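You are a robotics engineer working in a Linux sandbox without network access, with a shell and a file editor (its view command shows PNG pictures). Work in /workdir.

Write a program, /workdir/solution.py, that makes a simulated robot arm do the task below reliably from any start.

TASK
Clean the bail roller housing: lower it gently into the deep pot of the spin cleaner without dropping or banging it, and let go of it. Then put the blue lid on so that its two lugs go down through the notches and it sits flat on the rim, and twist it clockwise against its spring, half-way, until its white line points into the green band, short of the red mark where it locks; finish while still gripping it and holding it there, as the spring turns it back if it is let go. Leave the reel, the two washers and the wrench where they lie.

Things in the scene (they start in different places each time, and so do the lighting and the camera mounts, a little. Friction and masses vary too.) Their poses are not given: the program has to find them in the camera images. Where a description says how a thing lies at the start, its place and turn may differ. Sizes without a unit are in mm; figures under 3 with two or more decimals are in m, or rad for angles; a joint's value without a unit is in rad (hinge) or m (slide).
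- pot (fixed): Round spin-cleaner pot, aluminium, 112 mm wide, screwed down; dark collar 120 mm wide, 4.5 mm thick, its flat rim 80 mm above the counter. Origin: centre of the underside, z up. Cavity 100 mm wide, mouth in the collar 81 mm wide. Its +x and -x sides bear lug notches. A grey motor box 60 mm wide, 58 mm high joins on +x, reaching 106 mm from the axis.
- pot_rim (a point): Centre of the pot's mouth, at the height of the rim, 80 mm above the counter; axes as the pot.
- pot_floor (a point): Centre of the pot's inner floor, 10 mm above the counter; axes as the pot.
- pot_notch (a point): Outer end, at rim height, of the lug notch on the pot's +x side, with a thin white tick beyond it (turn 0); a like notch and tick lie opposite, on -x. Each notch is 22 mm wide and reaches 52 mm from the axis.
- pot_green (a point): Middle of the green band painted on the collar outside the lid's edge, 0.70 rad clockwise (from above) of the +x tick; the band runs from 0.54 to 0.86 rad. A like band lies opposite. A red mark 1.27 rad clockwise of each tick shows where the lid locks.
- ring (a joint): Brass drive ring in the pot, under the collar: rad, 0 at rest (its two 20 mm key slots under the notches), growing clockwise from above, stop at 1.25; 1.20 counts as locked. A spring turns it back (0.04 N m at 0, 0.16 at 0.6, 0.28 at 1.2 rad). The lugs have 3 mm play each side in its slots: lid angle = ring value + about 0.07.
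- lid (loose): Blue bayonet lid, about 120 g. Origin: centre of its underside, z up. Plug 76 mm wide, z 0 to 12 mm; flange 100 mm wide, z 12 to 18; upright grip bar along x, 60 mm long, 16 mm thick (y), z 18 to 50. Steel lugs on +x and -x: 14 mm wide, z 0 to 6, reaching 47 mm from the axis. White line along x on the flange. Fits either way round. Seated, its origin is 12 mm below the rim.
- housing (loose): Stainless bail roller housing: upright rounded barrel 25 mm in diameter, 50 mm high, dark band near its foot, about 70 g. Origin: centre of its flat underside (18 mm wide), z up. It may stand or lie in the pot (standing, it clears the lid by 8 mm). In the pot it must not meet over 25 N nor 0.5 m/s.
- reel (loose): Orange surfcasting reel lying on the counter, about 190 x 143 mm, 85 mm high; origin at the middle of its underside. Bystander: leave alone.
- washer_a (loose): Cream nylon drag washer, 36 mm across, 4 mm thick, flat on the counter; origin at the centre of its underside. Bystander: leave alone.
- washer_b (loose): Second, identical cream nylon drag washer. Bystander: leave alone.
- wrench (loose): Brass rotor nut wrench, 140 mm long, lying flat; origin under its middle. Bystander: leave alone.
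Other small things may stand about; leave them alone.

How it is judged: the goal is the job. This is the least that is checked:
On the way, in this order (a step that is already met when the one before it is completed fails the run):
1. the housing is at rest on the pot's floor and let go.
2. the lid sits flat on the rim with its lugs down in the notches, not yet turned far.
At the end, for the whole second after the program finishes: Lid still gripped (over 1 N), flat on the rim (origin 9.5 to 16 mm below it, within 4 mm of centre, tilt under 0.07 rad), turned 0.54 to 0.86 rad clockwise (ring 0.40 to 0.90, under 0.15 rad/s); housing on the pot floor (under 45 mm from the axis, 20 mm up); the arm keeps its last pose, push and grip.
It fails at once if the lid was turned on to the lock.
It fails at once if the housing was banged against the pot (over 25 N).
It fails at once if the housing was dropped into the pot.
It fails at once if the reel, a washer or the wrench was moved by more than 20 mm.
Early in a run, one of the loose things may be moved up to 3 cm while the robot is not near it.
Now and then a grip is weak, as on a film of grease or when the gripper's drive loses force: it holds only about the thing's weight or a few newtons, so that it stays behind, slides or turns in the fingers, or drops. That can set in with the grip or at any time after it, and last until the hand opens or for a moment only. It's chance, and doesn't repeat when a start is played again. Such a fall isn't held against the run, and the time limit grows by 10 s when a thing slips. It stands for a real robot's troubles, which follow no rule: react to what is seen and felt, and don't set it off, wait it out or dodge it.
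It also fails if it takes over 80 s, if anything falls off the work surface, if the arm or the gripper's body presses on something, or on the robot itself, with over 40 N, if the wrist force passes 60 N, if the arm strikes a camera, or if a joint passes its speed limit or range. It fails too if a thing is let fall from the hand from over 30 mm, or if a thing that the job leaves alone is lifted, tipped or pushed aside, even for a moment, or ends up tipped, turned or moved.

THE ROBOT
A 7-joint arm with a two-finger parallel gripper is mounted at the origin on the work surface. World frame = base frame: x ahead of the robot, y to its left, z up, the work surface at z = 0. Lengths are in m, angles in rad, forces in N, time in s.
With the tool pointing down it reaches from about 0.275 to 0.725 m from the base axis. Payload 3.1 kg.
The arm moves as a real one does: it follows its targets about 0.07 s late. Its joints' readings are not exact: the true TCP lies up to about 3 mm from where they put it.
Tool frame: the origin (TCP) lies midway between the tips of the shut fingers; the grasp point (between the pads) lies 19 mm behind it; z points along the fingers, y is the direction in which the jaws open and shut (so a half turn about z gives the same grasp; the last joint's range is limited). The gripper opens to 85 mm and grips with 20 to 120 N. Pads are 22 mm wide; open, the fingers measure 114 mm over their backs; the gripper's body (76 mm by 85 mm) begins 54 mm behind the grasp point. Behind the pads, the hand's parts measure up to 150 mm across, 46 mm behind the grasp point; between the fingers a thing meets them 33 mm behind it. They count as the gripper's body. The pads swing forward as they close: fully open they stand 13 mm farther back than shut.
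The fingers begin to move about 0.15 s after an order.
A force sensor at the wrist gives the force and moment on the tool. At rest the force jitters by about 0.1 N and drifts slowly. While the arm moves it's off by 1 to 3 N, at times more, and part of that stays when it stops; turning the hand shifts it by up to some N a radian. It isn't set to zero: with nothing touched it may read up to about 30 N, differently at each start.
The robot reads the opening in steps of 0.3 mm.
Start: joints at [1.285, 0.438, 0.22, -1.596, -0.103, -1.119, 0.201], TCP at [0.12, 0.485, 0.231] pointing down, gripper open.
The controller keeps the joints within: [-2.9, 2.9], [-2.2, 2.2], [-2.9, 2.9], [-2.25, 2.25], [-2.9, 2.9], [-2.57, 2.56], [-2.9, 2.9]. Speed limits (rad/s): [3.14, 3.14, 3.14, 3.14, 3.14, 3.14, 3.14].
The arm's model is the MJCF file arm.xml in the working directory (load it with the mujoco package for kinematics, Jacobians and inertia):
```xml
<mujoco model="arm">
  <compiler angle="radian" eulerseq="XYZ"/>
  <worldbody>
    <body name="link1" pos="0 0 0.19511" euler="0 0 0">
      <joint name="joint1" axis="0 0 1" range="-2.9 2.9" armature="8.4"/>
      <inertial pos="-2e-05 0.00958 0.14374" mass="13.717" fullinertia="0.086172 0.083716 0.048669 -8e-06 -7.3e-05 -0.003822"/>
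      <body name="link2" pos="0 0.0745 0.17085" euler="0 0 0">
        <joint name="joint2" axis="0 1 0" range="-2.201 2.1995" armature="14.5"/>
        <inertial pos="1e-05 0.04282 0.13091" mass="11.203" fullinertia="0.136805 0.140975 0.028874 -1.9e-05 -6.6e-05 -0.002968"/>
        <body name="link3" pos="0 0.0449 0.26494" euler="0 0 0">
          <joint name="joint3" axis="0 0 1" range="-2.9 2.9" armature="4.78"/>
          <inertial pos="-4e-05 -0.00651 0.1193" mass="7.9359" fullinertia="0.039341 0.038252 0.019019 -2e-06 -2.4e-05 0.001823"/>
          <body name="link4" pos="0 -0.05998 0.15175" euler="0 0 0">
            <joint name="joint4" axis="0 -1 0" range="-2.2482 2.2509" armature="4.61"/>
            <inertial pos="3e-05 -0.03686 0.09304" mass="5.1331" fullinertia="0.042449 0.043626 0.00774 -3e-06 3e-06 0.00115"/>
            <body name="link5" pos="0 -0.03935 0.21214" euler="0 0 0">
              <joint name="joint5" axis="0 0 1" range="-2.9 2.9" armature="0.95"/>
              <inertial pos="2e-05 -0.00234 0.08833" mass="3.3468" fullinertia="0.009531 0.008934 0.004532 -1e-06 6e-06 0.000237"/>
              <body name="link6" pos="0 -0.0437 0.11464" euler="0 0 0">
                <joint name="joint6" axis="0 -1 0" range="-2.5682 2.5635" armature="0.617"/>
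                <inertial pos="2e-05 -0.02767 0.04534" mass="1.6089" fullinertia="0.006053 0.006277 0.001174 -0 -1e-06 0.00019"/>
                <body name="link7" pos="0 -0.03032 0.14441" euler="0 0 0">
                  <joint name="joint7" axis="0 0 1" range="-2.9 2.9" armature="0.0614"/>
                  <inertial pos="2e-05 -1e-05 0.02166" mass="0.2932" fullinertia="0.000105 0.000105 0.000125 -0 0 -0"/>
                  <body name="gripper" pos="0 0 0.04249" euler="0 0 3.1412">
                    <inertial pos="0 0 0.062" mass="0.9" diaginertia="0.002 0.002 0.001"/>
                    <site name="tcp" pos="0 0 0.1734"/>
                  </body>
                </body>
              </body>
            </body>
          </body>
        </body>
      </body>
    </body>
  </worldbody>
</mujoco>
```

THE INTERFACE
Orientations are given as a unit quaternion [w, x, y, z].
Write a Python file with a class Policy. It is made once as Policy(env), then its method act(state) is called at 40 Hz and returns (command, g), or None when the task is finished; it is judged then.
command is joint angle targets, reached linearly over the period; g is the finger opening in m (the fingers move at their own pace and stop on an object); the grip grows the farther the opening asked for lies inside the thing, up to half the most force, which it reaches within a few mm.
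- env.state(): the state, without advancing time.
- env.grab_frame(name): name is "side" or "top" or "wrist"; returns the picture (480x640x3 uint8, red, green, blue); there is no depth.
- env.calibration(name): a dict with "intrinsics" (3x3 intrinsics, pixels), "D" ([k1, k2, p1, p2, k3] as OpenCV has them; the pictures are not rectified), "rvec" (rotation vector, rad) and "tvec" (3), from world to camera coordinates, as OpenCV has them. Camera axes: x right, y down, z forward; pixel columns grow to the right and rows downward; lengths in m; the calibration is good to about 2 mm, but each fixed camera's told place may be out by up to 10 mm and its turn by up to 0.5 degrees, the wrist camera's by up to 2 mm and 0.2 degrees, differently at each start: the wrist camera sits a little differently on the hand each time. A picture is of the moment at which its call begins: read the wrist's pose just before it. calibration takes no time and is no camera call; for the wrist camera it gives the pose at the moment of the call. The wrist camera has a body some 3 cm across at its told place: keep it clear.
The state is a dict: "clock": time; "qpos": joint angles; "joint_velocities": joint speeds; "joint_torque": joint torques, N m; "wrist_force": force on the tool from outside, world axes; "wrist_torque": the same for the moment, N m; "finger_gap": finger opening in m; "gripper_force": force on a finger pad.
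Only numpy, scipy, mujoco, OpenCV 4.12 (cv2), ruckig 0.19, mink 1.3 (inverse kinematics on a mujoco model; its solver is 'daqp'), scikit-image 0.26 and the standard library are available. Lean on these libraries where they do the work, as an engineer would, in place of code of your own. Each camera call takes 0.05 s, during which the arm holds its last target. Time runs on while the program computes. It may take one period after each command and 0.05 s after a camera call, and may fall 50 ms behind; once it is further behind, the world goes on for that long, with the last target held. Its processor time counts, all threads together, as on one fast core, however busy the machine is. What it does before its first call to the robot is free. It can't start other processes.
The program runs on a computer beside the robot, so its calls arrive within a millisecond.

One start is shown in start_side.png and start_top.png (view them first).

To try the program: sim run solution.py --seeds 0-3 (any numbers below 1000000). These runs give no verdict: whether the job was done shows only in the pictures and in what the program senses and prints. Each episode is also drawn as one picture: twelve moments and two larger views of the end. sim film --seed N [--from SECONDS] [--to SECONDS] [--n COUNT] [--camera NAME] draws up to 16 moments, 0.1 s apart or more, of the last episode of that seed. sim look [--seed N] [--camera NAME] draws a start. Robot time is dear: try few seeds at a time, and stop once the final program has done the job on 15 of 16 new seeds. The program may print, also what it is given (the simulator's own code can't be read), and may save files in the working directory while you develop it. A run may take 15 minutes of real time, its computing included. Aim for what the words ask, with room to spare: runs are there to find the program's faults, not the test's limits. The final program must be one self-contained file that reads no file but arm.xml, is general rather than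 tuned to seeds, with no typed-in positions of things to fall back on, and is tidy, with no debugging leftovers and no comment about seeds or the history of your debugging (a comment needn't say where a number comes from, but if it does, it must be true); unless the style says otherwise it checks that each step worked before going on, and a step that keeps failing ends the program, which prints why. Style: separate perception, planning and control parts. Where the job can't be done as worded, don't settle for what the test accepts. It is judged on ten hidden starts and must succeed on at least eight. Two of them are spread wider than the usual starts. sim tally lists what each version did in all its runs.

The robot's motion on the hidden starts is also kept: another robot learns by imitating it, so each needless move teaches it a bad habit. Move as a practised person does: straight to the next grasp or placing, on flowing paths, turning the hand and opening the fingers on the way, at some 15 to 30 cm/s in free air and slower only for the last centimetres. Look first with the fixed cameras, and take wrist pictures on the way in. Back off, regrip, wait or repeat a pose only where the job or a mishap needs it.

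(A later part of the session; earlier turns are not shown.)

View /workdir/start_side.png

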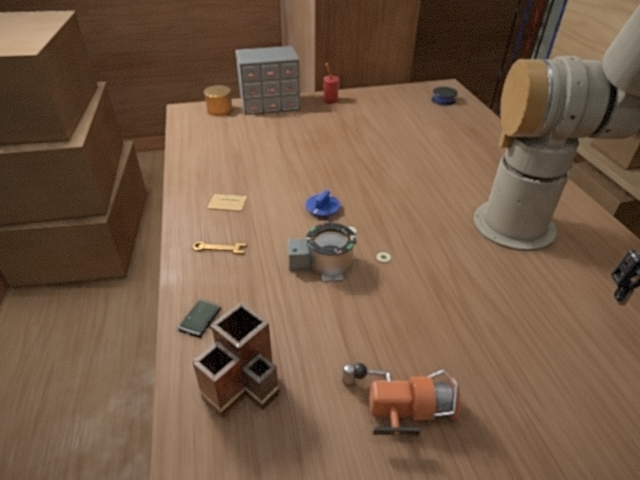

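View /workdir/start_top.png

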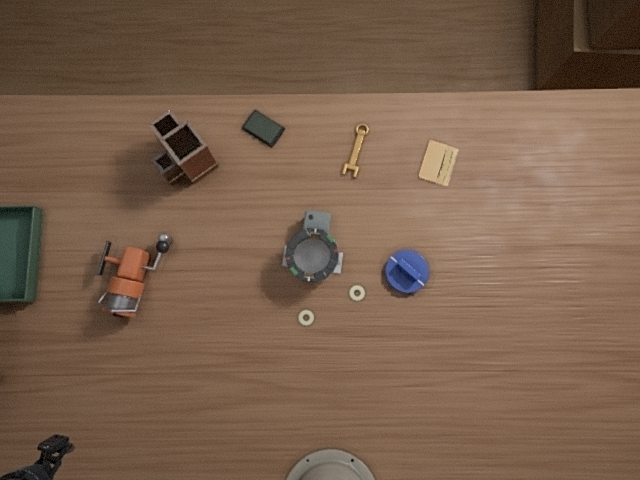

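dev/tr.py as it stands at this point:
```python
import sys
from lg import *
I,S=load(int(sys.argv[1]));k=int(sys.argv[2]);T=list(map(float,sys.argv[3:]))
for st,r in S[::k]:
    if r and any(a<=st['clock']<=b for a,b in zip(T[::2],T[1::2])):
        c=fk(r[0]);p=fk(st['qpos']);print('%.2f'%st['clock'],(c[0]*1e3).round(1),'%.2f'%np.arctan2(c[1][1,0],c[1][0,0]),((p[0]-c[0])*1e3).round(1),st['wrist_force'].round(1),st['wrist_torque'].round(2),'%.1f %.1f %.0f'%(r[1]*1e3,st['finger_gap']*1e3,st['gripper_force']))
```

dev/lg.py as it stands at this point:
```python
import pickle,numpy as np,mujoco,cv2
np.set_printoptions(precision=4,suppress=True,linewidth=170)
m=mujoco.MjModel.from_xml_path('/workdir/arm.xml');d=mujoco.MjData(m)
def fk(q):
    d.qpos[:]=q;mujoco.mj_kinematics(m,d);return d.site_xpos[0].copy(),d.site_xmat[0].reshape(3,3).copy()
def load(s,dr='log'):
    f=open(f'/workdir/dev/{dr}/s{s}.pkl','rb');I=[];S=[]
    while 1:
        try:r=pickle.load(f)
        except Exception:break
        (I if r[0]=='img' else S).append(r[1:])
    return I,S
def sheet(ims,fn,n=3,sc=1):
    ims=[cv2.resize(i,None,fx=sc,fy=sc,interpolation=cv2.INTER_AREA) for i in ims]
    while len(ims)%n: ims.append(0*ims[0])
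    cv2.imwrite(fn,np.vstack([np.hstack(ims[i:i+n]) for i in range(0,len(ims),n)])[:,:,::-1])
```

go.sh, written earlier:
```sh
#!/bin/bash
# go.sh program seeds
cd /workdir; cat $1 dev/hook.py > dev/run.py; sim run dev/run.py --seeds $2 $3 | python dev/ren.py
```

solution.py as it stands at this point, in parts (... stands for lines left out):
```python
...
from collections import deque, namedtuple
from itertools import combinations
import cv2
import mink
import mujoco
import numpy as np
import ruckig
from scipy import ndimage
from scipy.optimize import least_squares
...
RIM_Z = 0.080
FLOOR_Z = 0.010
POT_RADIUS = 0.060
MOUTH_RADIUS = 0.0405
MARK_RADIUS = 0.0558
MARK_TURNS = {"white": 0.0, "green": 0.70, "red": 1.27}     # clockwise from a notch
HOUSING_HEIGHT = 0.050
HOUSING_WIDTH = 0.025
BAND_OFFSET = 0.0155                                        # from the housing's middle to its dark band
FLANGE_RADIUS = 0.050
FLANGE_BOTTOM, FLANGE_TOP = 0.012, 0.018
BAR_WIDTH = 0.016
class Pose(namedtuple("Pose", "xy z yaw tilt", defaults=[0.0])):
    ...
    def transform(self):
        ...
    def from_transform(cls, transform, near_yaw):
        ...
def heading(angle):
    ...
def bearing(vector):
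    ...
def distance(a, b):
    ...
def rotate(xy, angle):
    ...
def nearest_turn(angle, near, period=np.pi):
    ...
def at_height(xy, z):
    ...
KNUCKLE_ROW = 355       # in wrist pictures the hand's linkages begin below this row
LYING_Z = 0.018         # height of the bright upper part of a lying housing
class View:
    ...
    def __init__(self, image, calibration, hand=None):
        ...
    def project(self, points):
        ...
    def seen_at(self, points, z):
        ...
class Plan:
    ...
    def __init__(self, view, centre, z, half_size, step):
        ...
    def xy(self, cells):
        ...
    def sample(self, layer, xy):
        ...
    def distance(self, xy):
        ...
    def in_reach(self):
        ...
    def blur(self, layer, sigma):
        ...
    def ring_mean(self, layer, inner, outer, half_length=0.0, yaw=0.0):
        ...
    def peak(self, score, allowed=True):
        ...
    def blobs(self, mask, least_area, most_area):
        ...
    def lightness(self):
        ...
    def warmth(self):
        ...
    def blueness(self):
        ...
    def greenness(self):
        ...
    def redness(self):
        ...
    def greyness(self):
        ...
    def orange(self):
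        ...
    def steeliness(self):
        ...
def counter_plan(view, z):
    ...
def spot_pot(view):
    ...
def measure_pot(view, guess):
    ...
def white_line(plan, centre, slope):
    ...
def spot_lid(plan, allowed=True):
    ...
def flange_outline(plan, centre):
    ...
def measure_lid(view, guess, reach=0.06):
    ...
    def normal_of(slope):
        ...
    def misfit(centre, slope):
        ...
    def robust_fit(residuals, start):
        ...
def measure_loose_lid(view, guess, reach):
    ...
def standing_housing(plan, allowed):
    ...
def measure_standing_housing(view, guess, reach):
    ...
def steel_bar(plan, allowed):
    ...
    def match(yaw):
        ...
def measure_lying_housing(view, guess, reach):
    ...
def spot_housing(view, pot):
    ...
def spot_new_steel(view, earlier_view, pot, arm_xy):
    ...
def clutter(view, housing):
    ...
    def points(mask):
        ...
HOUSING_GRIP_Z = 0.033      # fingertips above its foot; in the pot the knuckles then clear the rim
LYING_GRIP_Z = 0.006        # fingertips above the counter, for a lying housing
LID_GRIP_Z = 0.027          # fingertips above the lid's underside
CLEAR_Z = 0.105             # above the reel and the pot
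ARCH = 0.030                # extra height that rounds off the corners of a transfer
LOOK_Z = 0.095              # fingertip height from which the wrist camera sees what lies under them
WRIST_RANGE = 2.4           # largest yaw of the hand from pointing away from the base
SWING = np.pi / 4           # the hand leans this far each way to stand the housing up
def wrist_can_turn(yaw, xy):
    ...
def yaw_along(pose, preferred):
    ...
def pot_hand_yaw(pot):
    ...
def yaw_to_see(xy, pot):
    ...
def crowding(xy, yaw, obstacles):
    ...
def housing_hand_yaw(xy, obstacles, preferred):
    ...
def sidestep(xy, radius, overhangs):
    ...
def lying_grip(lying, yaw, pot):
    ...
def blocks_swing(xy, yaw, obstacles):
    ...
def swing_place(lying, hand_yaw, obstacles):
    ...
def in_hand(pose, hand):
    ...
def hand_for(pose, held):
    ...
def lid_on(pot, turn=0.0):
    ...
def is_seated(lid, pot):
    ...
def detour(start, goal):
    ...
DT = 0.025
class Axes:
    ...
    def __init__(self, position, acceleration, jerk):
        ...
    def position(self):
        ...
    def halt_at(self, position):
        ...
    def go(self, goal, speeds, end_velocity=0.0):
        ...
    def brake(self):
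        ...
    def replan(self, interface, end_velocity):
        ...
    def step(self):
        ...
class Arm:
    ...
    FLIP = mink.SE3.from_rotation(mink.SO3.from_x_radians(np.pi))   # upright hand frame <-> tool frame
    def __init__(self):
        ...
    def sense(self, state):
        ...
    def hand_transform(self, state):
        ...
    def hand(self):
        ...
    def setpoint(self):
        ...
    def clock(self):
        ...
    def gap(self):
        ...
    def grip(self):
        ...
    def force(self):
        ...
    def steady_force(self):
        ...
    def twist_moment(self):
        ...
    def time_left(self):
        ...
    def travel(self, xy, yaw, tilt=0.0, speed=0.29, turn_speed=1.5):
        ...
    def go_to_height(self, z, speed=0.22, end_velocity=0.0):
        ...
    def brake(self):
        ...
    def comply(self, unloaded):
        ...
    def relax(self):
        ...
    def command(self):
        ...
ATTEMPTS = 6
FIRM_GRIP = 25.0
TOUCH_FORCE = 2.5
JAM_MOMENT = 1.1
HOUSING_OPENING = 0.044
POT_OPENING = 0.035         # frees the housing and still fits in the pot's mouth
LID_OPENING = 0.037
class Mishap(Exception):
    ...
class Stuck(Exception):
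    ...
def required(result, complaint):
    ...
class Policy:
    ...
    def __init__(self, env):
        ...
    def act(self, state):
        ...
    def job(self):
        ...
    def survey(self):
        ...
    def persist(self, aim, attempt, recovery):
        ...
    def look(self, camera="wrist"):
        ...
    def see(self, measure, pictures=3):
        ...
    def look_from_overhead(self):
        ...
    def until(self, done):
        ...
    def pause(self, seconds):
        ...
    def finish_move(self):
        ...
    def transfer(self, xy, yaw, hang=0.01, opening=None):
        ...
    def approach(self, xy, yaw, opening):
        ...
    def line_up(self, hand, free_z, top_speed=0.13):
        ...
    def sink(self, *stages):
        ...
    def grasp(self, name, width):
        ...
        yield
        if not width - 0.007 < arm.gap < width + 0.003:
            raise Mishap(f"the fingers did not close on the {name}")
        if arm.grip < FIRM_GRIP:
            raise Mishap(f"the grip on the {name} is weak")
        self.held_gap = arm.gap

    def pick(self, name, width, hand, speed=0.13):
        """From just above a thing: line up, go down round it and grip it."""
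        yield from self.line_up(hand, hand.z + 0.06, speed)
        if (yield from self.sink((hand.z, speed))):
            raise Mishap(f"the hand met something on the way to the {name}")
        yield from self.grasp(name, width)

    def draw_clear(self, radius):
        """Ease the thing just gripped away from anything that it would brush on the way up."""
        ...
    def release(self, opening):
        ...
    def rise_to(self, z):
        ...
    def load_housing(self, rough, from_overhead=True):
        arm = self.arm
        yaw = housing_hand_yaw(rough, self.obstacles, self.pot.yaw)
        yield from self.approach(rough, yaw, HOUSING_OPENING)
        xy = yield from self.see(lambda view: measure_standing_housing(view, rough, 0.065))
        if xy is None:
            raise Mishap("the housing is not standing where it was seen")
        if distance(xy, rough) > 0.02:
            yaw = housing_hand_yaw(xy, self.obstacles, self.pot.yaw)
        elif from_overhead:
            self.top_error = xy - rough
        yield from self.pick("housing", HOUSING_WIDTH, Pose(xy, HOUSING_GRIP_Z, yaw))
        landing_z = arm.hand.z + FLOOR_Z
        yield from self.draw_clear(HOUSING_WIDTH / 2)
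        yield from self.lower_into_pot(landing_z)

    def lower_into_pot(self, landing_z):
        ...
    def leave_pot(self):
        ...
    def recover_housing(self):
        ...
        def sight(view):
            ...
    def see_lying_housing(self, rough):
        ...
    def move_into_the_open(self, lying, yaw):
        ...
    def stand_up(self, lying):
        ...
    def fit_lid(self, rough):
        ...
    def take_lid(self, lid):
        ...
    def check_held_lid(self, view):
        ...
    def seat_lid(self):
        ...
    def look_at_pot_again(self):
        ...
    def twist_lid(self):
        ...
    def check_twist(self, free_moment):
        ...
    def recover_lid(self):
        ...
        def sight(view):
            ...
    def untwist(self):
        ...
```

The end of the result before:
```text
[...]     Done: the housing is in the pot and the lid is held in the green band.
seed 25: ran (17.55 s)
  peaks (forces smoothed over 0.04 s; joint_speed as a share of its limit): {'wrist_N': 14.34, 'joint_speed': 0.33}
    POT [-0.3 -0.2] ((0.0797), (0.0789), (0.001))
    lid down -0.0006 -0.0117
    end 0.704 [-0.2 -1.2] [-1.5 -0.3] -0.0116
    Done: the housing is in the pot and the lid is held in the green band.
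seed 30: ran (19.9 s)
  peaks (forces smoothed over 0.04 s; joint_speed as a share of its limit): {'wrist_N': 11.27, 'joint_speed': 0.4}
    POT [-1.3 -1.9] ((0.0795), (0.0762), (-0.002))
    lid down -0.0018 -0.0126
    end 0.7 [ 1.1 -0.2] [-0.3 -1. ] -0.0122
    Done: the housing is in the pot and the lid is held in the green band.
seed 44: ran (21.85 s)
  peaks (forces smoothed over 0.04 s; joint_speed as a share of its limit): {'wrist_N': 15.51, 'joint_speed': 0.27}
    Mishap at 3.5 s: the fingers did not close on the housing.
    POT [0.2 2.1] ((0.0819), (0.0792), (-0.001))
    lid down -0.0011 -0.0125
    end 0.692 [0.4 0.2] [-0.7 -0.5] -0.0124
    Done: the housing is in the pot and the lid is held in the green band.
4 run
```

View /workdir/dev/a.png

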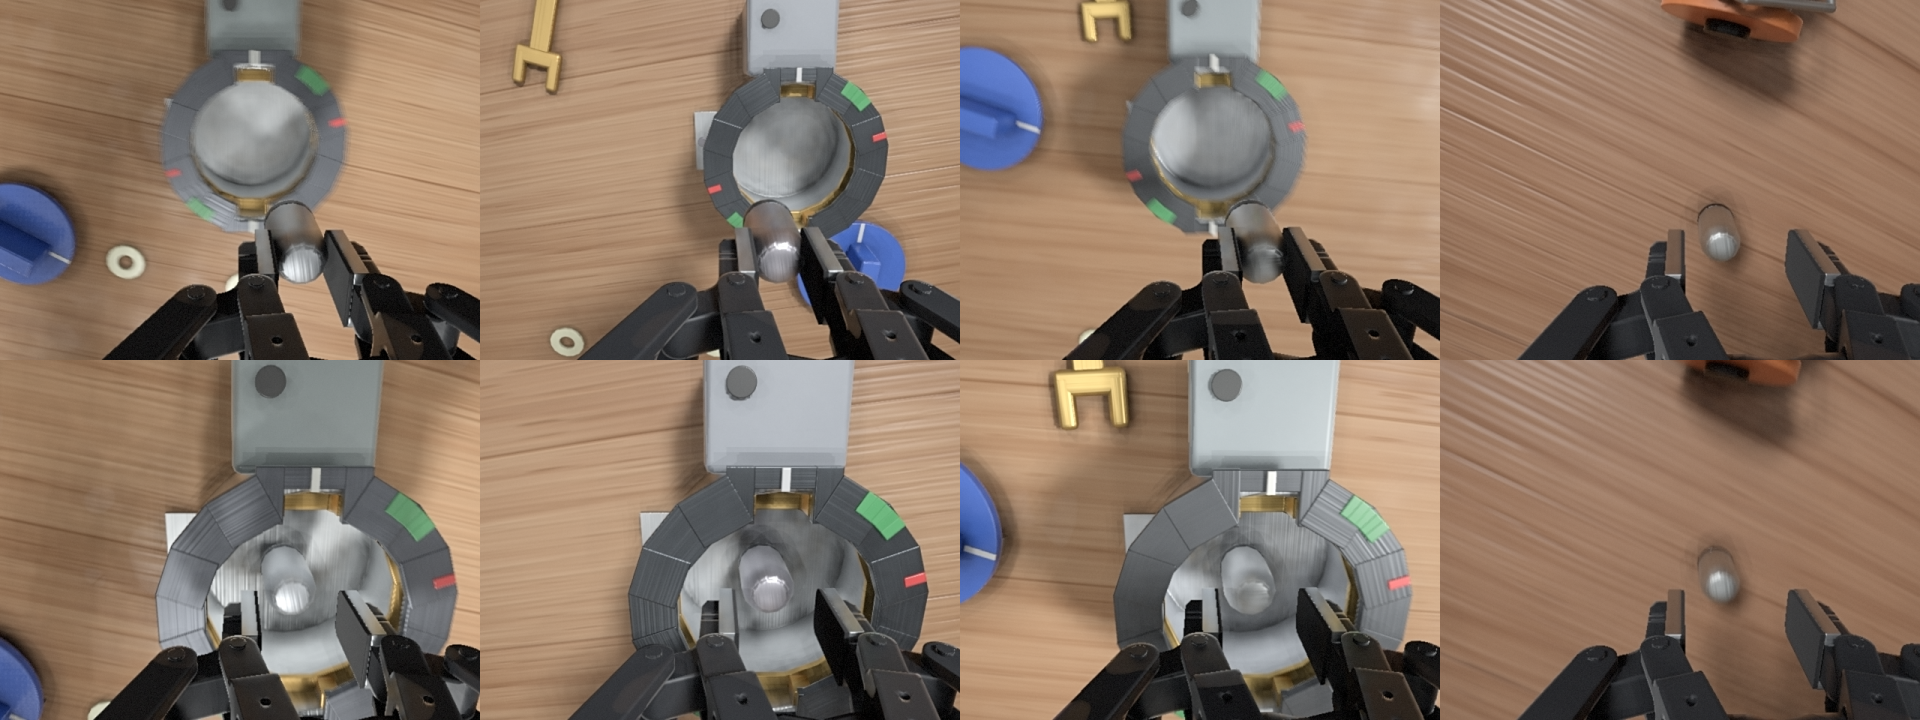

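```bash
cd /workdir/dev; python tr.py 44 2 2.4 3.9; cat > t7.py <<'E'
import sys;sys.path.insert(0,'/workdir')
from lg import *
import solution as S
I,_=load(44)
for i in I[1:4]:
    p=fk(i[3]['qpos'])[0];print(i[3]['clock'],p,S.measure_standing_housing(S.View(i[1],i[2]),p[:2],.065))
sheet([i[1] for i in I[:3]],'a.png')
E
python t7.py
```

View /workdir/dev/a.png

```text
2.40 [404.3 386.2  36.5] 0.46 [ 0.3 -0.3  8.3] [ 9.3 -5.9  5.6] [ 0.13  0.02 -0.2 ] 44.0 43.9 0
2.45 [404.3 386.2  34.1] 0.46 [ 0.1 -0.6  4.8] [ 9.8 -5.4  5.2] [ 0.11  0.   -0.2 ] 44.0 43.9 0
2.50 [404.3 386.2  33.1] 0.46 [-0.6 -0.9  1.2] [ 9.9 -5.3  4.6] [ 0.12  0.03 -0.2 ] 44.0 43.9 0
2.55 [404.3 386.2  33. ] 0.46 [-0.9 -1.  -1.1] [ 9.6 -5.7  4.5] [ 0.11  0.04 -0.2 ] 44.0 43.9 0
2.60 [404.3 386.2  33. ] 0.46 [-0.8 -0.7 -1.5] [ 9.9 -6.   5.2] [ 0.11  0.02 -0.2 ] 13.0 43.9 0
2.65 [404.3 386.2  33. ] 0.46 [-0.4 -0.1 -0.9] [10.2 -5.8  6.1] [ 0.14 -0.   -0.2 ] 13.0 43.9 0
2.70 [404.3 386.2  33. ] 0.46 [-0.7 -0.1 -1.1] [ 9.5 -5.9  5.4] [ 0.13  0.02 -0.2 ] 13.0 43.9 0
2.75 [404.3 386.2  33. ] 0.46 [-1.  -0.3 -1.4] [ 9.3 -6.1  5.1] [ 0.1   0.05 -0.2 ] 13.0 43.9 0
2.80 [404.3 386.2  33. ] 0.46 [-0.6 -0.  -1. ] [10.1 -5.7  5.7] [ 0.14  0.   -0.2 ] 13.0 38.0 0
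2.85 [404.3 386.2  33. ] 0.46 [-0.7 -0.1 -1.1] [10.  -5.7  5.6] [ 0.12  0.01 -0.2 ] 13.0 30.8 0
2.90 [404.3 386.2  33. ] 0.46 [-0.9 -0.2 -1.3] [ 9.6 -5.9  5.1] [ 0.11  0.05 -0.2 ] 13.0 23.1 0
2.95 [404.3 386.2  33. ] 0.46 [-0.7 -0.1 -1.1] [ 9.7 -5.8  5.6] [ 0.13  0.02 -0.2 ] 13.0 15.7 0
3.00 [404.3 386.2  33. ] 0.46 [-0.7 -0.1 -1.1] [ 9.6 -5.8  5.7] [ 0.12  0.02 -0.2 ] 13.0 13.1 0
3.05 [404.3 386.2  33. ] 0.46 [-0.8 -0.2 -1.2] [ 9.3 -5.9  5.2] [ 0.11  0.04 -0.2 ] 13.0 13.1 0
3.10 [404.3 386.2  33. ] 0.46 [-0.7 -0.1 -1.1] [ 9.7 -5.8  5.3] [ 0.12  0.02 -0.19] 13.0 13.1 0
3.15 [404.3 386.2  33. ] 0.46 [-0.7 -0.1 -1.1] [ 9.7 -5.7  5.5] [ 0.13  0.02 -0.19] 13.0 13.1 0
3.20 [404.3 386.2  33. ] 0.46 [-0.8 -0.1 -1.2] [ 9.5 -5.8  5.2] [ 0.11  0.02 -0.2 ] 13.0 13.1 0
3.25 [404.3 386.2  33. ] 0.46 [-0.8 -0.1 -1.2] [ 9.7 -5.6  5.3] [ 0.11  0.03 -0.21] 13.0 13.1 0
3.30 [404.3 386.2  33. ] 0.46 [-0.7 -0.1 -1.1] [ 9.7 -5.6  5.3] [ 0.12  0.01 -0.2 ] 13.0 13.1 0
3.35 [404.3 386.2  33. ] 0.46 [-0.8 -0.1 -1.1] [ 9.7 -5.7  5. ] [ 0.11  0.03 -0.2 ] 13.0 13.1 0
3.40 [404.3 386.2  33. ] 0.46 [-0.6 -0.  -0.8] [ 9.5 -5.5  5.3] [ 0.12  0.03 -0.2 ] 13.0 13.1 0
3.45 [404.3 386.2  33. ] 0.46 [-0.3  0.  -0.5] [ 9.7 -5.6  5.4] [ 0.12  0.01 -0.2 ] 44.0 13.1 0
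3.50 [404.3 386.2  33. ] 0.46 [-0.2 -0.1 -0.3] [ 9.9 -5.9  5.2] [ 0.1   0.02 -0.2 ] 44.0 13.1 0
3.55 [404.3 386.2  33. ] 0.46 [-0.1 -0.1 -0.2] [ 9.8 -5.7  5.3] [ 0.11  0.01 -0.2 ] 44.0 13.1 0
3.60 [404.3 386.2  33. ] 0.46 [-0.1 -0.  -0.1] [ 9.8 -5.7  5.3] [ 0.12  0.03 -0.2 ] 44.0 13.1 0
3.65 [404.3 386.2  33. ] 0.46 [-0.1 -0.  -0.1] [ 9.8 -5.8  5.4] [ 0.12  0.02 -0.2 ] 44.0 19.0 0
3.70 [404.3 386.2  33. ] 0.46 [-0.  -0.1 -0.1] [ 9.8 -5.9  5.3] [ 0.11  0.02 -0.2 ] 44.0 26.2 0
3.75 [404.3 386.2  33. ] 0.46 [-0.  -0.  -0.1] [ 9.5 -5.7  5.3] [ 0.12  0.02 -0.19] 44.0 33.7 0
3.80 [404.3 386.2  33. ] 0.46 [-0.1 -0.  -0.1] [ 9.7 -5.7  5.3] [ 0.12  0.02 -0.2 ] 44.0 41.1 0
3.85 [404.3 386.2  33.4] 0.46 [-0.  -0.  -0.5] [ 9.7 -5.8  5.3] [ 0.11  0.02 -0.2 ] 44.0 43.9 0
3.90 [404.3 386.2  35. ] 0.46 [-0. -0. -2.] [ 9.8 -5.7  5.2] [ 0.11  0.02 -0.2 ] 44.0 43.9 0
1.45 [0.3926 0.3876 0.1403] [0.4044 0.3862]
4.525 [0.4051 0.3863 0.0962] [0.3823 0.376 ]
4.9 [0.3958 0.3819 0.1032] [0.3808 0.3753]
```

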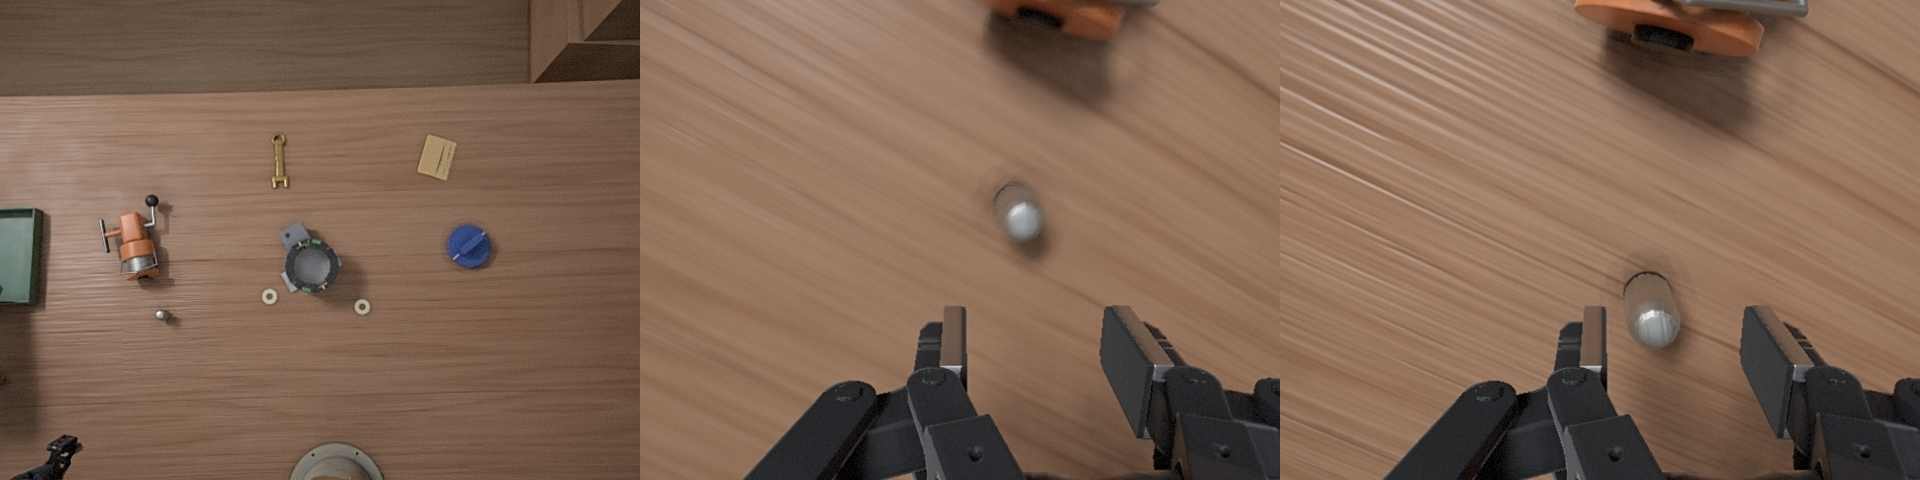

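```bash
cd /workdir; python - <<'E'
s=open('solution.py').read()
def rep(a,b):
    global s
    assert s.count(a)==1,a
    s=s.replace(a,b)
rep('''    def pick(self, name, width, hand, speed=0.13):
        """From just above a thing: line up, go down round it and grip it."""
        yield from self.line_up(hand, hand.z + 0.06, speed)
''','''    def pick(self, name, width, hand, speed=0.13, locate=None):
        """From just above a thing: line up, go down round it and grip it.

        With `locate`, take one more picture on the way down, in case the thing has just been moved.
        """
        arm = self.arm
        yield from self.line_up(hand, hand.z + 0.06, speed)
        if locate:
            arm.go_to_height(hand.z + 0.036, speed)
            yield from self.until(lambda: arm.setpoint.z < hand.z + 0.062)
            xy = locate(self.look())
            if xy is not None and distance(xy, hand.xy) > 0.004:
                arm.travel(xy, hand.yaw)
                yield from self.until(lambda: arm.level.time_left < 0.1)
''')
rep('''HOUSING_GRIP_Z, yaw))
        landing_z''','''HOUSING_GRIP_Z, yaw),
                             locate=lambda view: measure_standing_housing(view, xy, 0.04))
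        landing_z''')
open('solution.py','w').write(s)
E
dev/go.sh solution.py 44 | grep -v drawn; cd dev; python tr.py 44 4 1.4 3.4 | cut -c1-60; cd ..; sim run solution.py --seeds 2000-2007 | grep -v printed
```

```text
seed 44: ran (21.47 s)
  peaks (forces smoothed over 0.04 s; joint_speed as a share of its limit): {'wrist_N': 17.5, 'joint_speed': 0.27}
  printed:
    Mishap at 3.8 s: the load slipped out of the fingers.
    Done: the housing is in the pot and the lid is held in the green band.
1 run
1.45 [403.7 387.2 135.8] 0.48 [-11.1   0.4   4.5] [11.3 -6.5
1.60 [408.1 386.2 127.2] 0.46 [-5.2 -0.5  6. ] [ 9.  -5.2  6
1.70 [407.3 386.2 118.6] 0.46 [0.7 0.3 7.9] [ 9.8 -7.5  5.1]
1.80 [404.9 386.2 109.9] 0.46 [3.7 2.9 9. ] [ 9.7 -4.4  5.9]
1.90 [404.3 386.2  98.6] 0.46 [ 2.3 -0.3 10.9] [ 9.7 -6.3  5
2.05 [404.3 386.2  85.6] 0.46 [ 0.8 -0.9  6.2] [ 9.3 -4.9  3
2.15 [402.1 385.2  74.3] 0.46 [ 3.9  1.4 11.1] [10.9 -4.5  7
2.25 [395.7 382.4  69.4] 0.46 [7.3 2.2 3.4] [10.4 -5.6  4.1]
2.35 [388.2 379.1  69. ] 0.46 [ 5.9  1.3 -3.2] [10.  -5.2  4
2.45 [383.5 377.   69. ] 0.46 [ 1.5 -0.9 -5.2] [ 9.4 -5.7  5
2.55 [382.7 376.7  68.6] 0.46 [-1.4 -1.  -2.2] [ 8.9 -5.6  5
2.65 [382.7 376.7  63.7] 0.46 [-0.2  0.1  4.1] [10.2 -5.8  6
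2.75 [382.7 376.7  52.7] 0.46 [ 2.2  2.6 13.9] [10.1 -5.7  7
2.85 [382.7 376.7  40.9] 0.46 [ 1.9  2.6 14. ] [10.3 -5.4  6
2.95 [382.7 376.7  34.1] 0.46 [-0.7  0.5  5.8] [ 9.2 -5.9  4
3.05 [382.7 376.7  33. ] 0.46 [-1.7 -0.5 -1.1] [ 9.3 -6.1  4
3.15 [382.7 376.7  33. ] 0.46 [-1.1  0.3 -1. ] [ 9.9 -5.6  6
3.25 [382.7 376.7  33. ] 0.46 [-1.4 -0.2 -1.4] [ 9.5 -5.9  4
3.35 [382.7 376.7  33. ] 0.46 [-1.2  0.2 -1.2] [ 9.9 -5.7  5
seed 2000: ran (23.0 s)
  peaks (forces smoothed over 0.04 s; joint_speed as a share of its limit): {'wrist_N': 11.29, 'joint_speed': 0.39}
    Mishap at 14.2 s: the load slipped out of the fingers.
    Done: the housing is in the pot and the lid is held in the green band.
seed 2001: ran (18.45 s)
  peaks (forces smoothed over 0.04 s; joint_speed as a share of its limit): {'wrist_N': 17.86, 'joint_speed': 0.37}
    Done: the housing is in the pot and the lid is held in the green band.
seed 2002: ran (20.7 s)
  peaks (forces smoothed over 0.04 s; joint_speed as a share of its limit): {'wrist_N': 11.23, 'joint_speed': 0.27}
    Done: the housing is in the pot and the lid is held in the green band.
seed 2003: ran (19.47 s)
  peaks (forces smoothed over 0.04 s; joint_speed as a share of its limit): {'wrist_N': 15.97, 'joint_speed': 0.46}
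    Done: the housing is in the pot and the lid is held in the green band.
seed 2004: ran (17.72 s)
  peaks (forces smoothed over 0.04 s; joint_speed as a share of its limit): {'wrist_N': 15.1, 'joint_speed': 0.52}
    Done: the housing is in the pot and the lid is held in the green band.
seed 2005: ran (19.77 s)
  peaks (forces smoothed over 0.04 s; joint_speed as a share of its limit): {'wrist_N': 10.98, 'joint_speed': 0.56}
    Done: the housing is in the pot and the lid is held in the green band.
seed 2006: ran (19.9 s)
  peaks (forces smoothed over 0.04 s; joint_speed as a share of its limit): {'wrist_N': 10.97, 'joint_speed': 0.27}
    Done: the housing is in the pot and the lid is held in the green band.
seed 2007: ran (19.4 s)
  peaks (forces smoothed over 0.04 s; joint_speed as a share of its limit): {'wrist_N': 9.46, 'joint_speed': 0.38}
    Done: the housing is in the pot and the lid is held in the green band.
seed 2000 drawn, picture: /workdir/pics/film_126_2000.png
seed 2001 drawn, picture: /workdir/pics/film_126_2001.png
seed 2002 drawn, picture: /workdir/pics/film_126_2002.png
seed 2003 drawn, picture: /workdir/pics/film_126_2003.png
seed 2004 drawn, picture: /workdir/pics/film_126_2004.png
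seed 2005 drawn, picture: /workdir/pics/film_126_2005.png
seed 2006 drawn, picture: /workdir/pics/film_126_2006.png
seed 2007 drawn, picture: /workdir/pics/film_126_2007.png
8 run
```

```bash
cd /workdir; python dev/tr.py 44 1 3.4 3.85 | awk '{print $1,$(NF-2),$(NF-1),$NF}' | paste - - - -; sim run solution.py --seeds 2008-2015 > dev/o.txt; grep -v printed dev/o.txt; python - <<'E'
import cv2,glob,numpy as np
o=[]
for s in range(2000,2016):
    im=cv2.imread(glob.glob(f'pics/film_*_{s}.png')[0]);o.append(cv2.resize(im[675:,:600],(480,362)))
cv2.imwrite('dev/a.png',np.vstack([np.hstack(o[i:i+4]) for i in range(0,16,4)]))
E
```

View /workdir/dev/a.png

View /workdir/pics/film_126_2000.png

```text
3.40 13.0 23.4 18	3.42 13.0 21.6 59	3.45 13.0 21.6 59	3.48 13.0 21.6 60
3.50 13.0 21.6 59	3.52 13.0 21.6 59	3.55 13.0 21.6 59	3.58 13.0 21.6 59
3.60 13.0 21.6 59	3.62 13.0 22.1 50	3.65 13.0 23.4 18	3.67 13.0 23.9 7
3.70 13.0 23.9 4	3.73 13.0 23.9 2	3.75 13.0 23.6 0	3.77 13.0 20.0 0
3.80 44.0 15.9 0	3.83 44.0 13.6 0	3.85 44.0 13.1 0	
seed 2008: ran (17.6 s)
  peaks (forces smoothed over 0.04 s; joint_speed as a share of its limit): {'wrist_N': 12.25, 'joint_speed': 0.27}
    Done: the housing is in the pot and the lid is held in the green band.
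seed 2009: ran (18.17 s)
  peaks (forces smoothed over 0.04 s; joint_speed as a share of its limit): {'wrist_N': 9.18, 'joint_speed': 0.44}
    Done: the housing is in the pot and the lid is held in the green band.
seed 2010: ran (19.27 s)
  peaks (forces smoothed over 0.04 s; joint_speed as a share of its limit): {'wrist_N': 9.56, 'joint_speed': 0.43}
    Done: the housing is in the pot and the lid is held in the green band.
seed 2011: ran (18.77 s)
  peaks (forces smoothed over 0.04 s; joint_speed as a share of its limit): {'wrist_N': 9.33, 'joint_speed': 0.44}
    Done: the housing is in the pot and the lid is held in the green band.
seed 2012: ran (17.77 s)
  peaks (forces smoothed over 0.04 s; joint_speed as a share of its limit): {'wrist_N': 11.14, 'joint_speed': 0.25}
    Done: the housing is in the pot and the lid is held in the green band.
seed 2013: ran (18.72 s)
  peaks (forces smoothed over 0.04 s; joint_speed as a share of its limit): {'wrist_N': 12.77, 'joint_speed': 0.32}
    Done: the housing is in the pot and the lid is held in the green band.
seed 2014: ran (18.97 s)
  peaks (forces smoothed over 0.04 s; joint_speed as a share of its limit): {'wrist_N': 9.62, 'joint_speed': 0.57}
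    Done: the housing is in the pot and the lid is held in the green band.
seed 2015: ran (19.67 s)
  peaks (forces smoothed over 0.04 s; joint_speed as a share of its limit): {'wrist_N': 15.63, 'joint_speed': 0.27}
    Done: the housing is in the pot and the lid is held in the green band.
seed 2008 drawn, picture: /workdir/pics/film_134_2008.png
seed 2009 drawn, picture: /workdir/pics/film_134_2009.png
seed 2010 drawn, picture: /workdir/pics/film_134_2010.png
seed 2011 drawn, picture: /workdir/pics/film_134_2011.png
seed 2012 drawn, picture: /workdir/pics/film_134_2012.png
seed 2013 drawn, picture: /workdir/pics/film_134_2013.png
seed 2014 drawn, picture: /workdir/pics/film_134_2014.png
seed 2015 drawn, picture: /workdir/pics/film_134_2015.png
8 run
```

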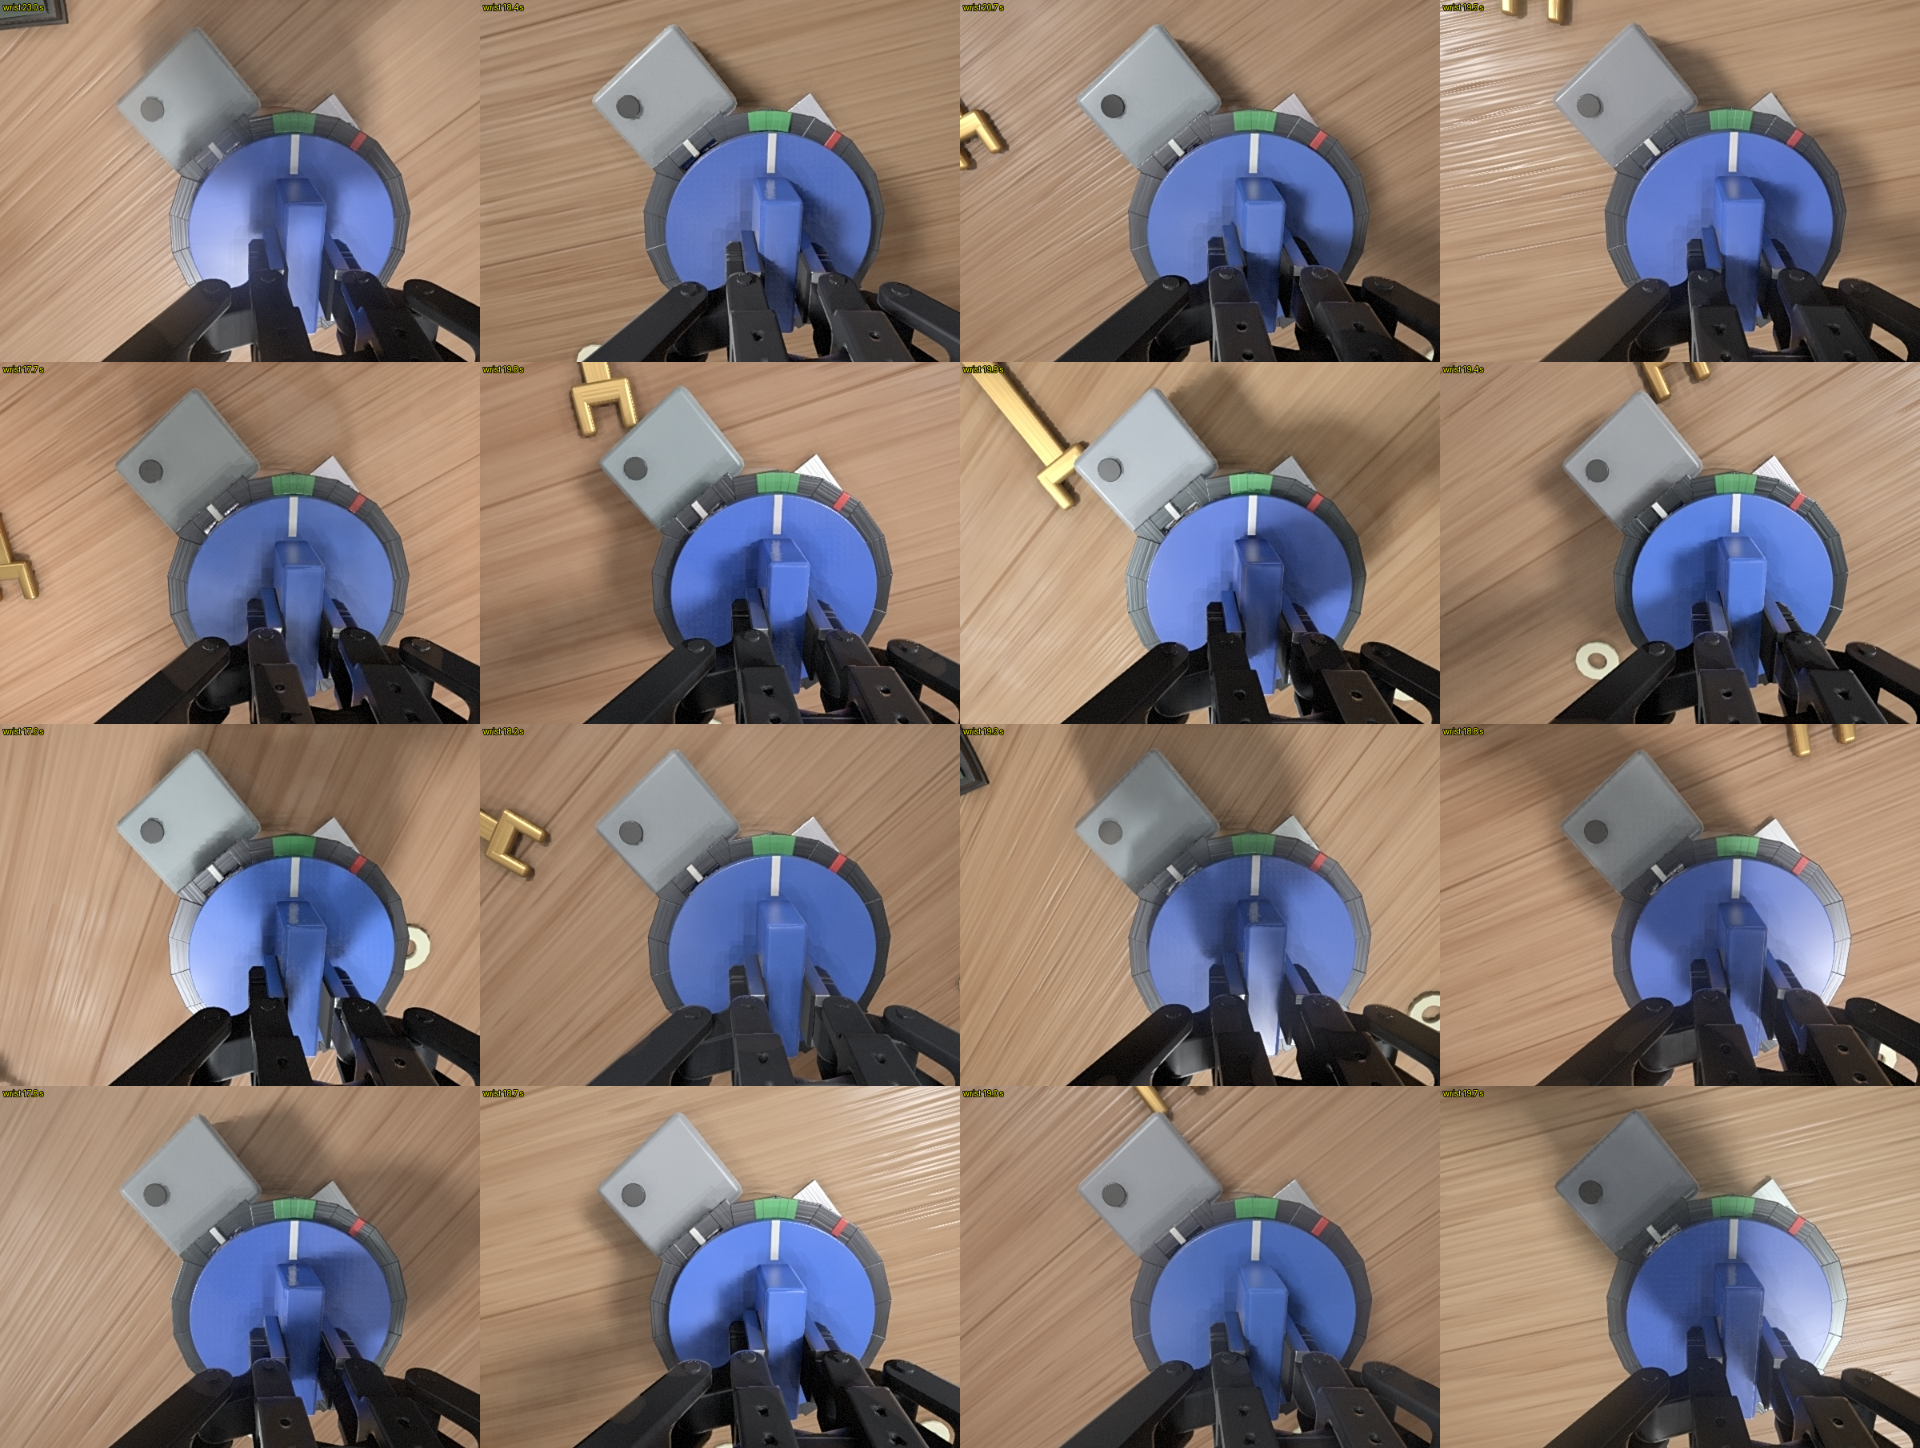

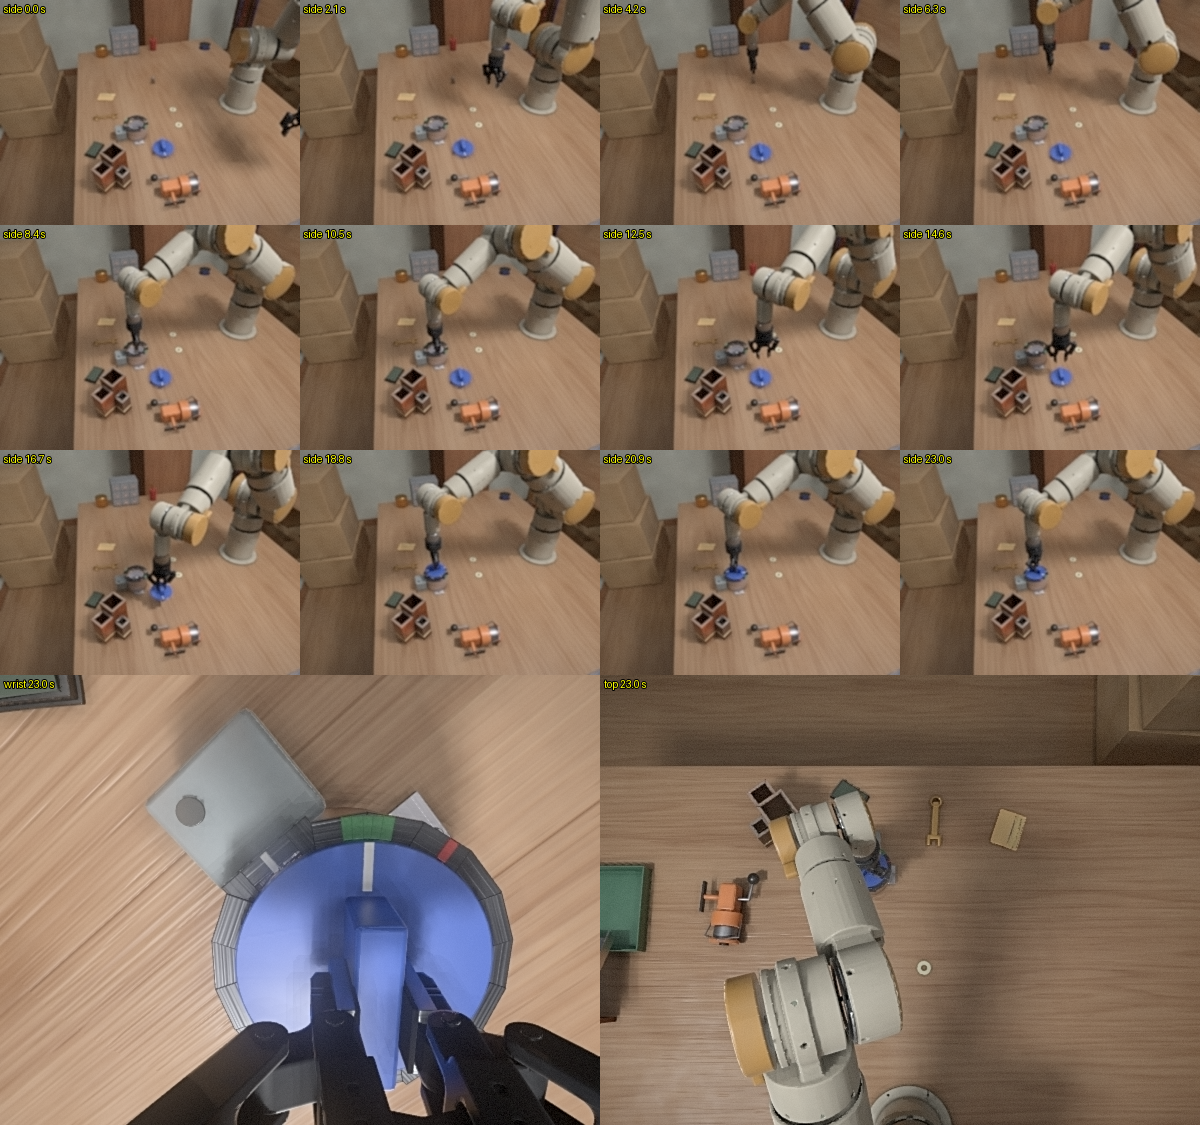

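```bash
cd /workdir; grep -nE 'DBG|seed|open\(|pickle' solution.py; awk 'length>120' solution.py; sim tally solution.py | tail -8
```

```text
1002:    def move_into_the_open(self, lying, yaw):
1028:            lying = yield from self.move_into_the_open(lying, yaw)
version 17, dev/run.py: 1 runs, on seeds 12; peak wrist force 16 N, highest fall 0 mm, largest shift of a thing to be left alone 0 mm
version 18, dev/run.py: 8 runs, on seeds 16-23; peak wrist force 19 N, highest fall 0 mm, largest shift of a thing to be left alone 0 mm
version 19, dev/run.py: 1 runs, on seeds 26; peak wrist force 26 N, highest fall 91 mm, largest shift of a thing to be left alone 0 mm
version 20, solution.py: 8 runs, on seeds 1000-1007; peak wrist force 14 N, highest fall 0 mm, largest shift of a thing to be left alone 0 mm
version 21, dev/run.py: 2 runs, on seeds 26,28; peak wrist force 15 N, highest fall 109 mm, largest shift of a thing to be left alone 0 mm
version 22, dev/run.py: 4 runs, on seeds 25-26,30,44; peak wrist force 16 N, highest fall 0 mm, largest shift of a thing to be left alone 0 mm
version 23, dev/run.py: 1 runs, on seeds 44; peak wrist force 18 N, highest fall 0 mm, largest shift of a thing to be left alone 0 mm
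version 24, solution.py as it stands: 16 runs, on seeds 2000-2015; peak wrist force 18 N, highest fall 0 mm, largest shift of a thing to be left alone 0 mm
```

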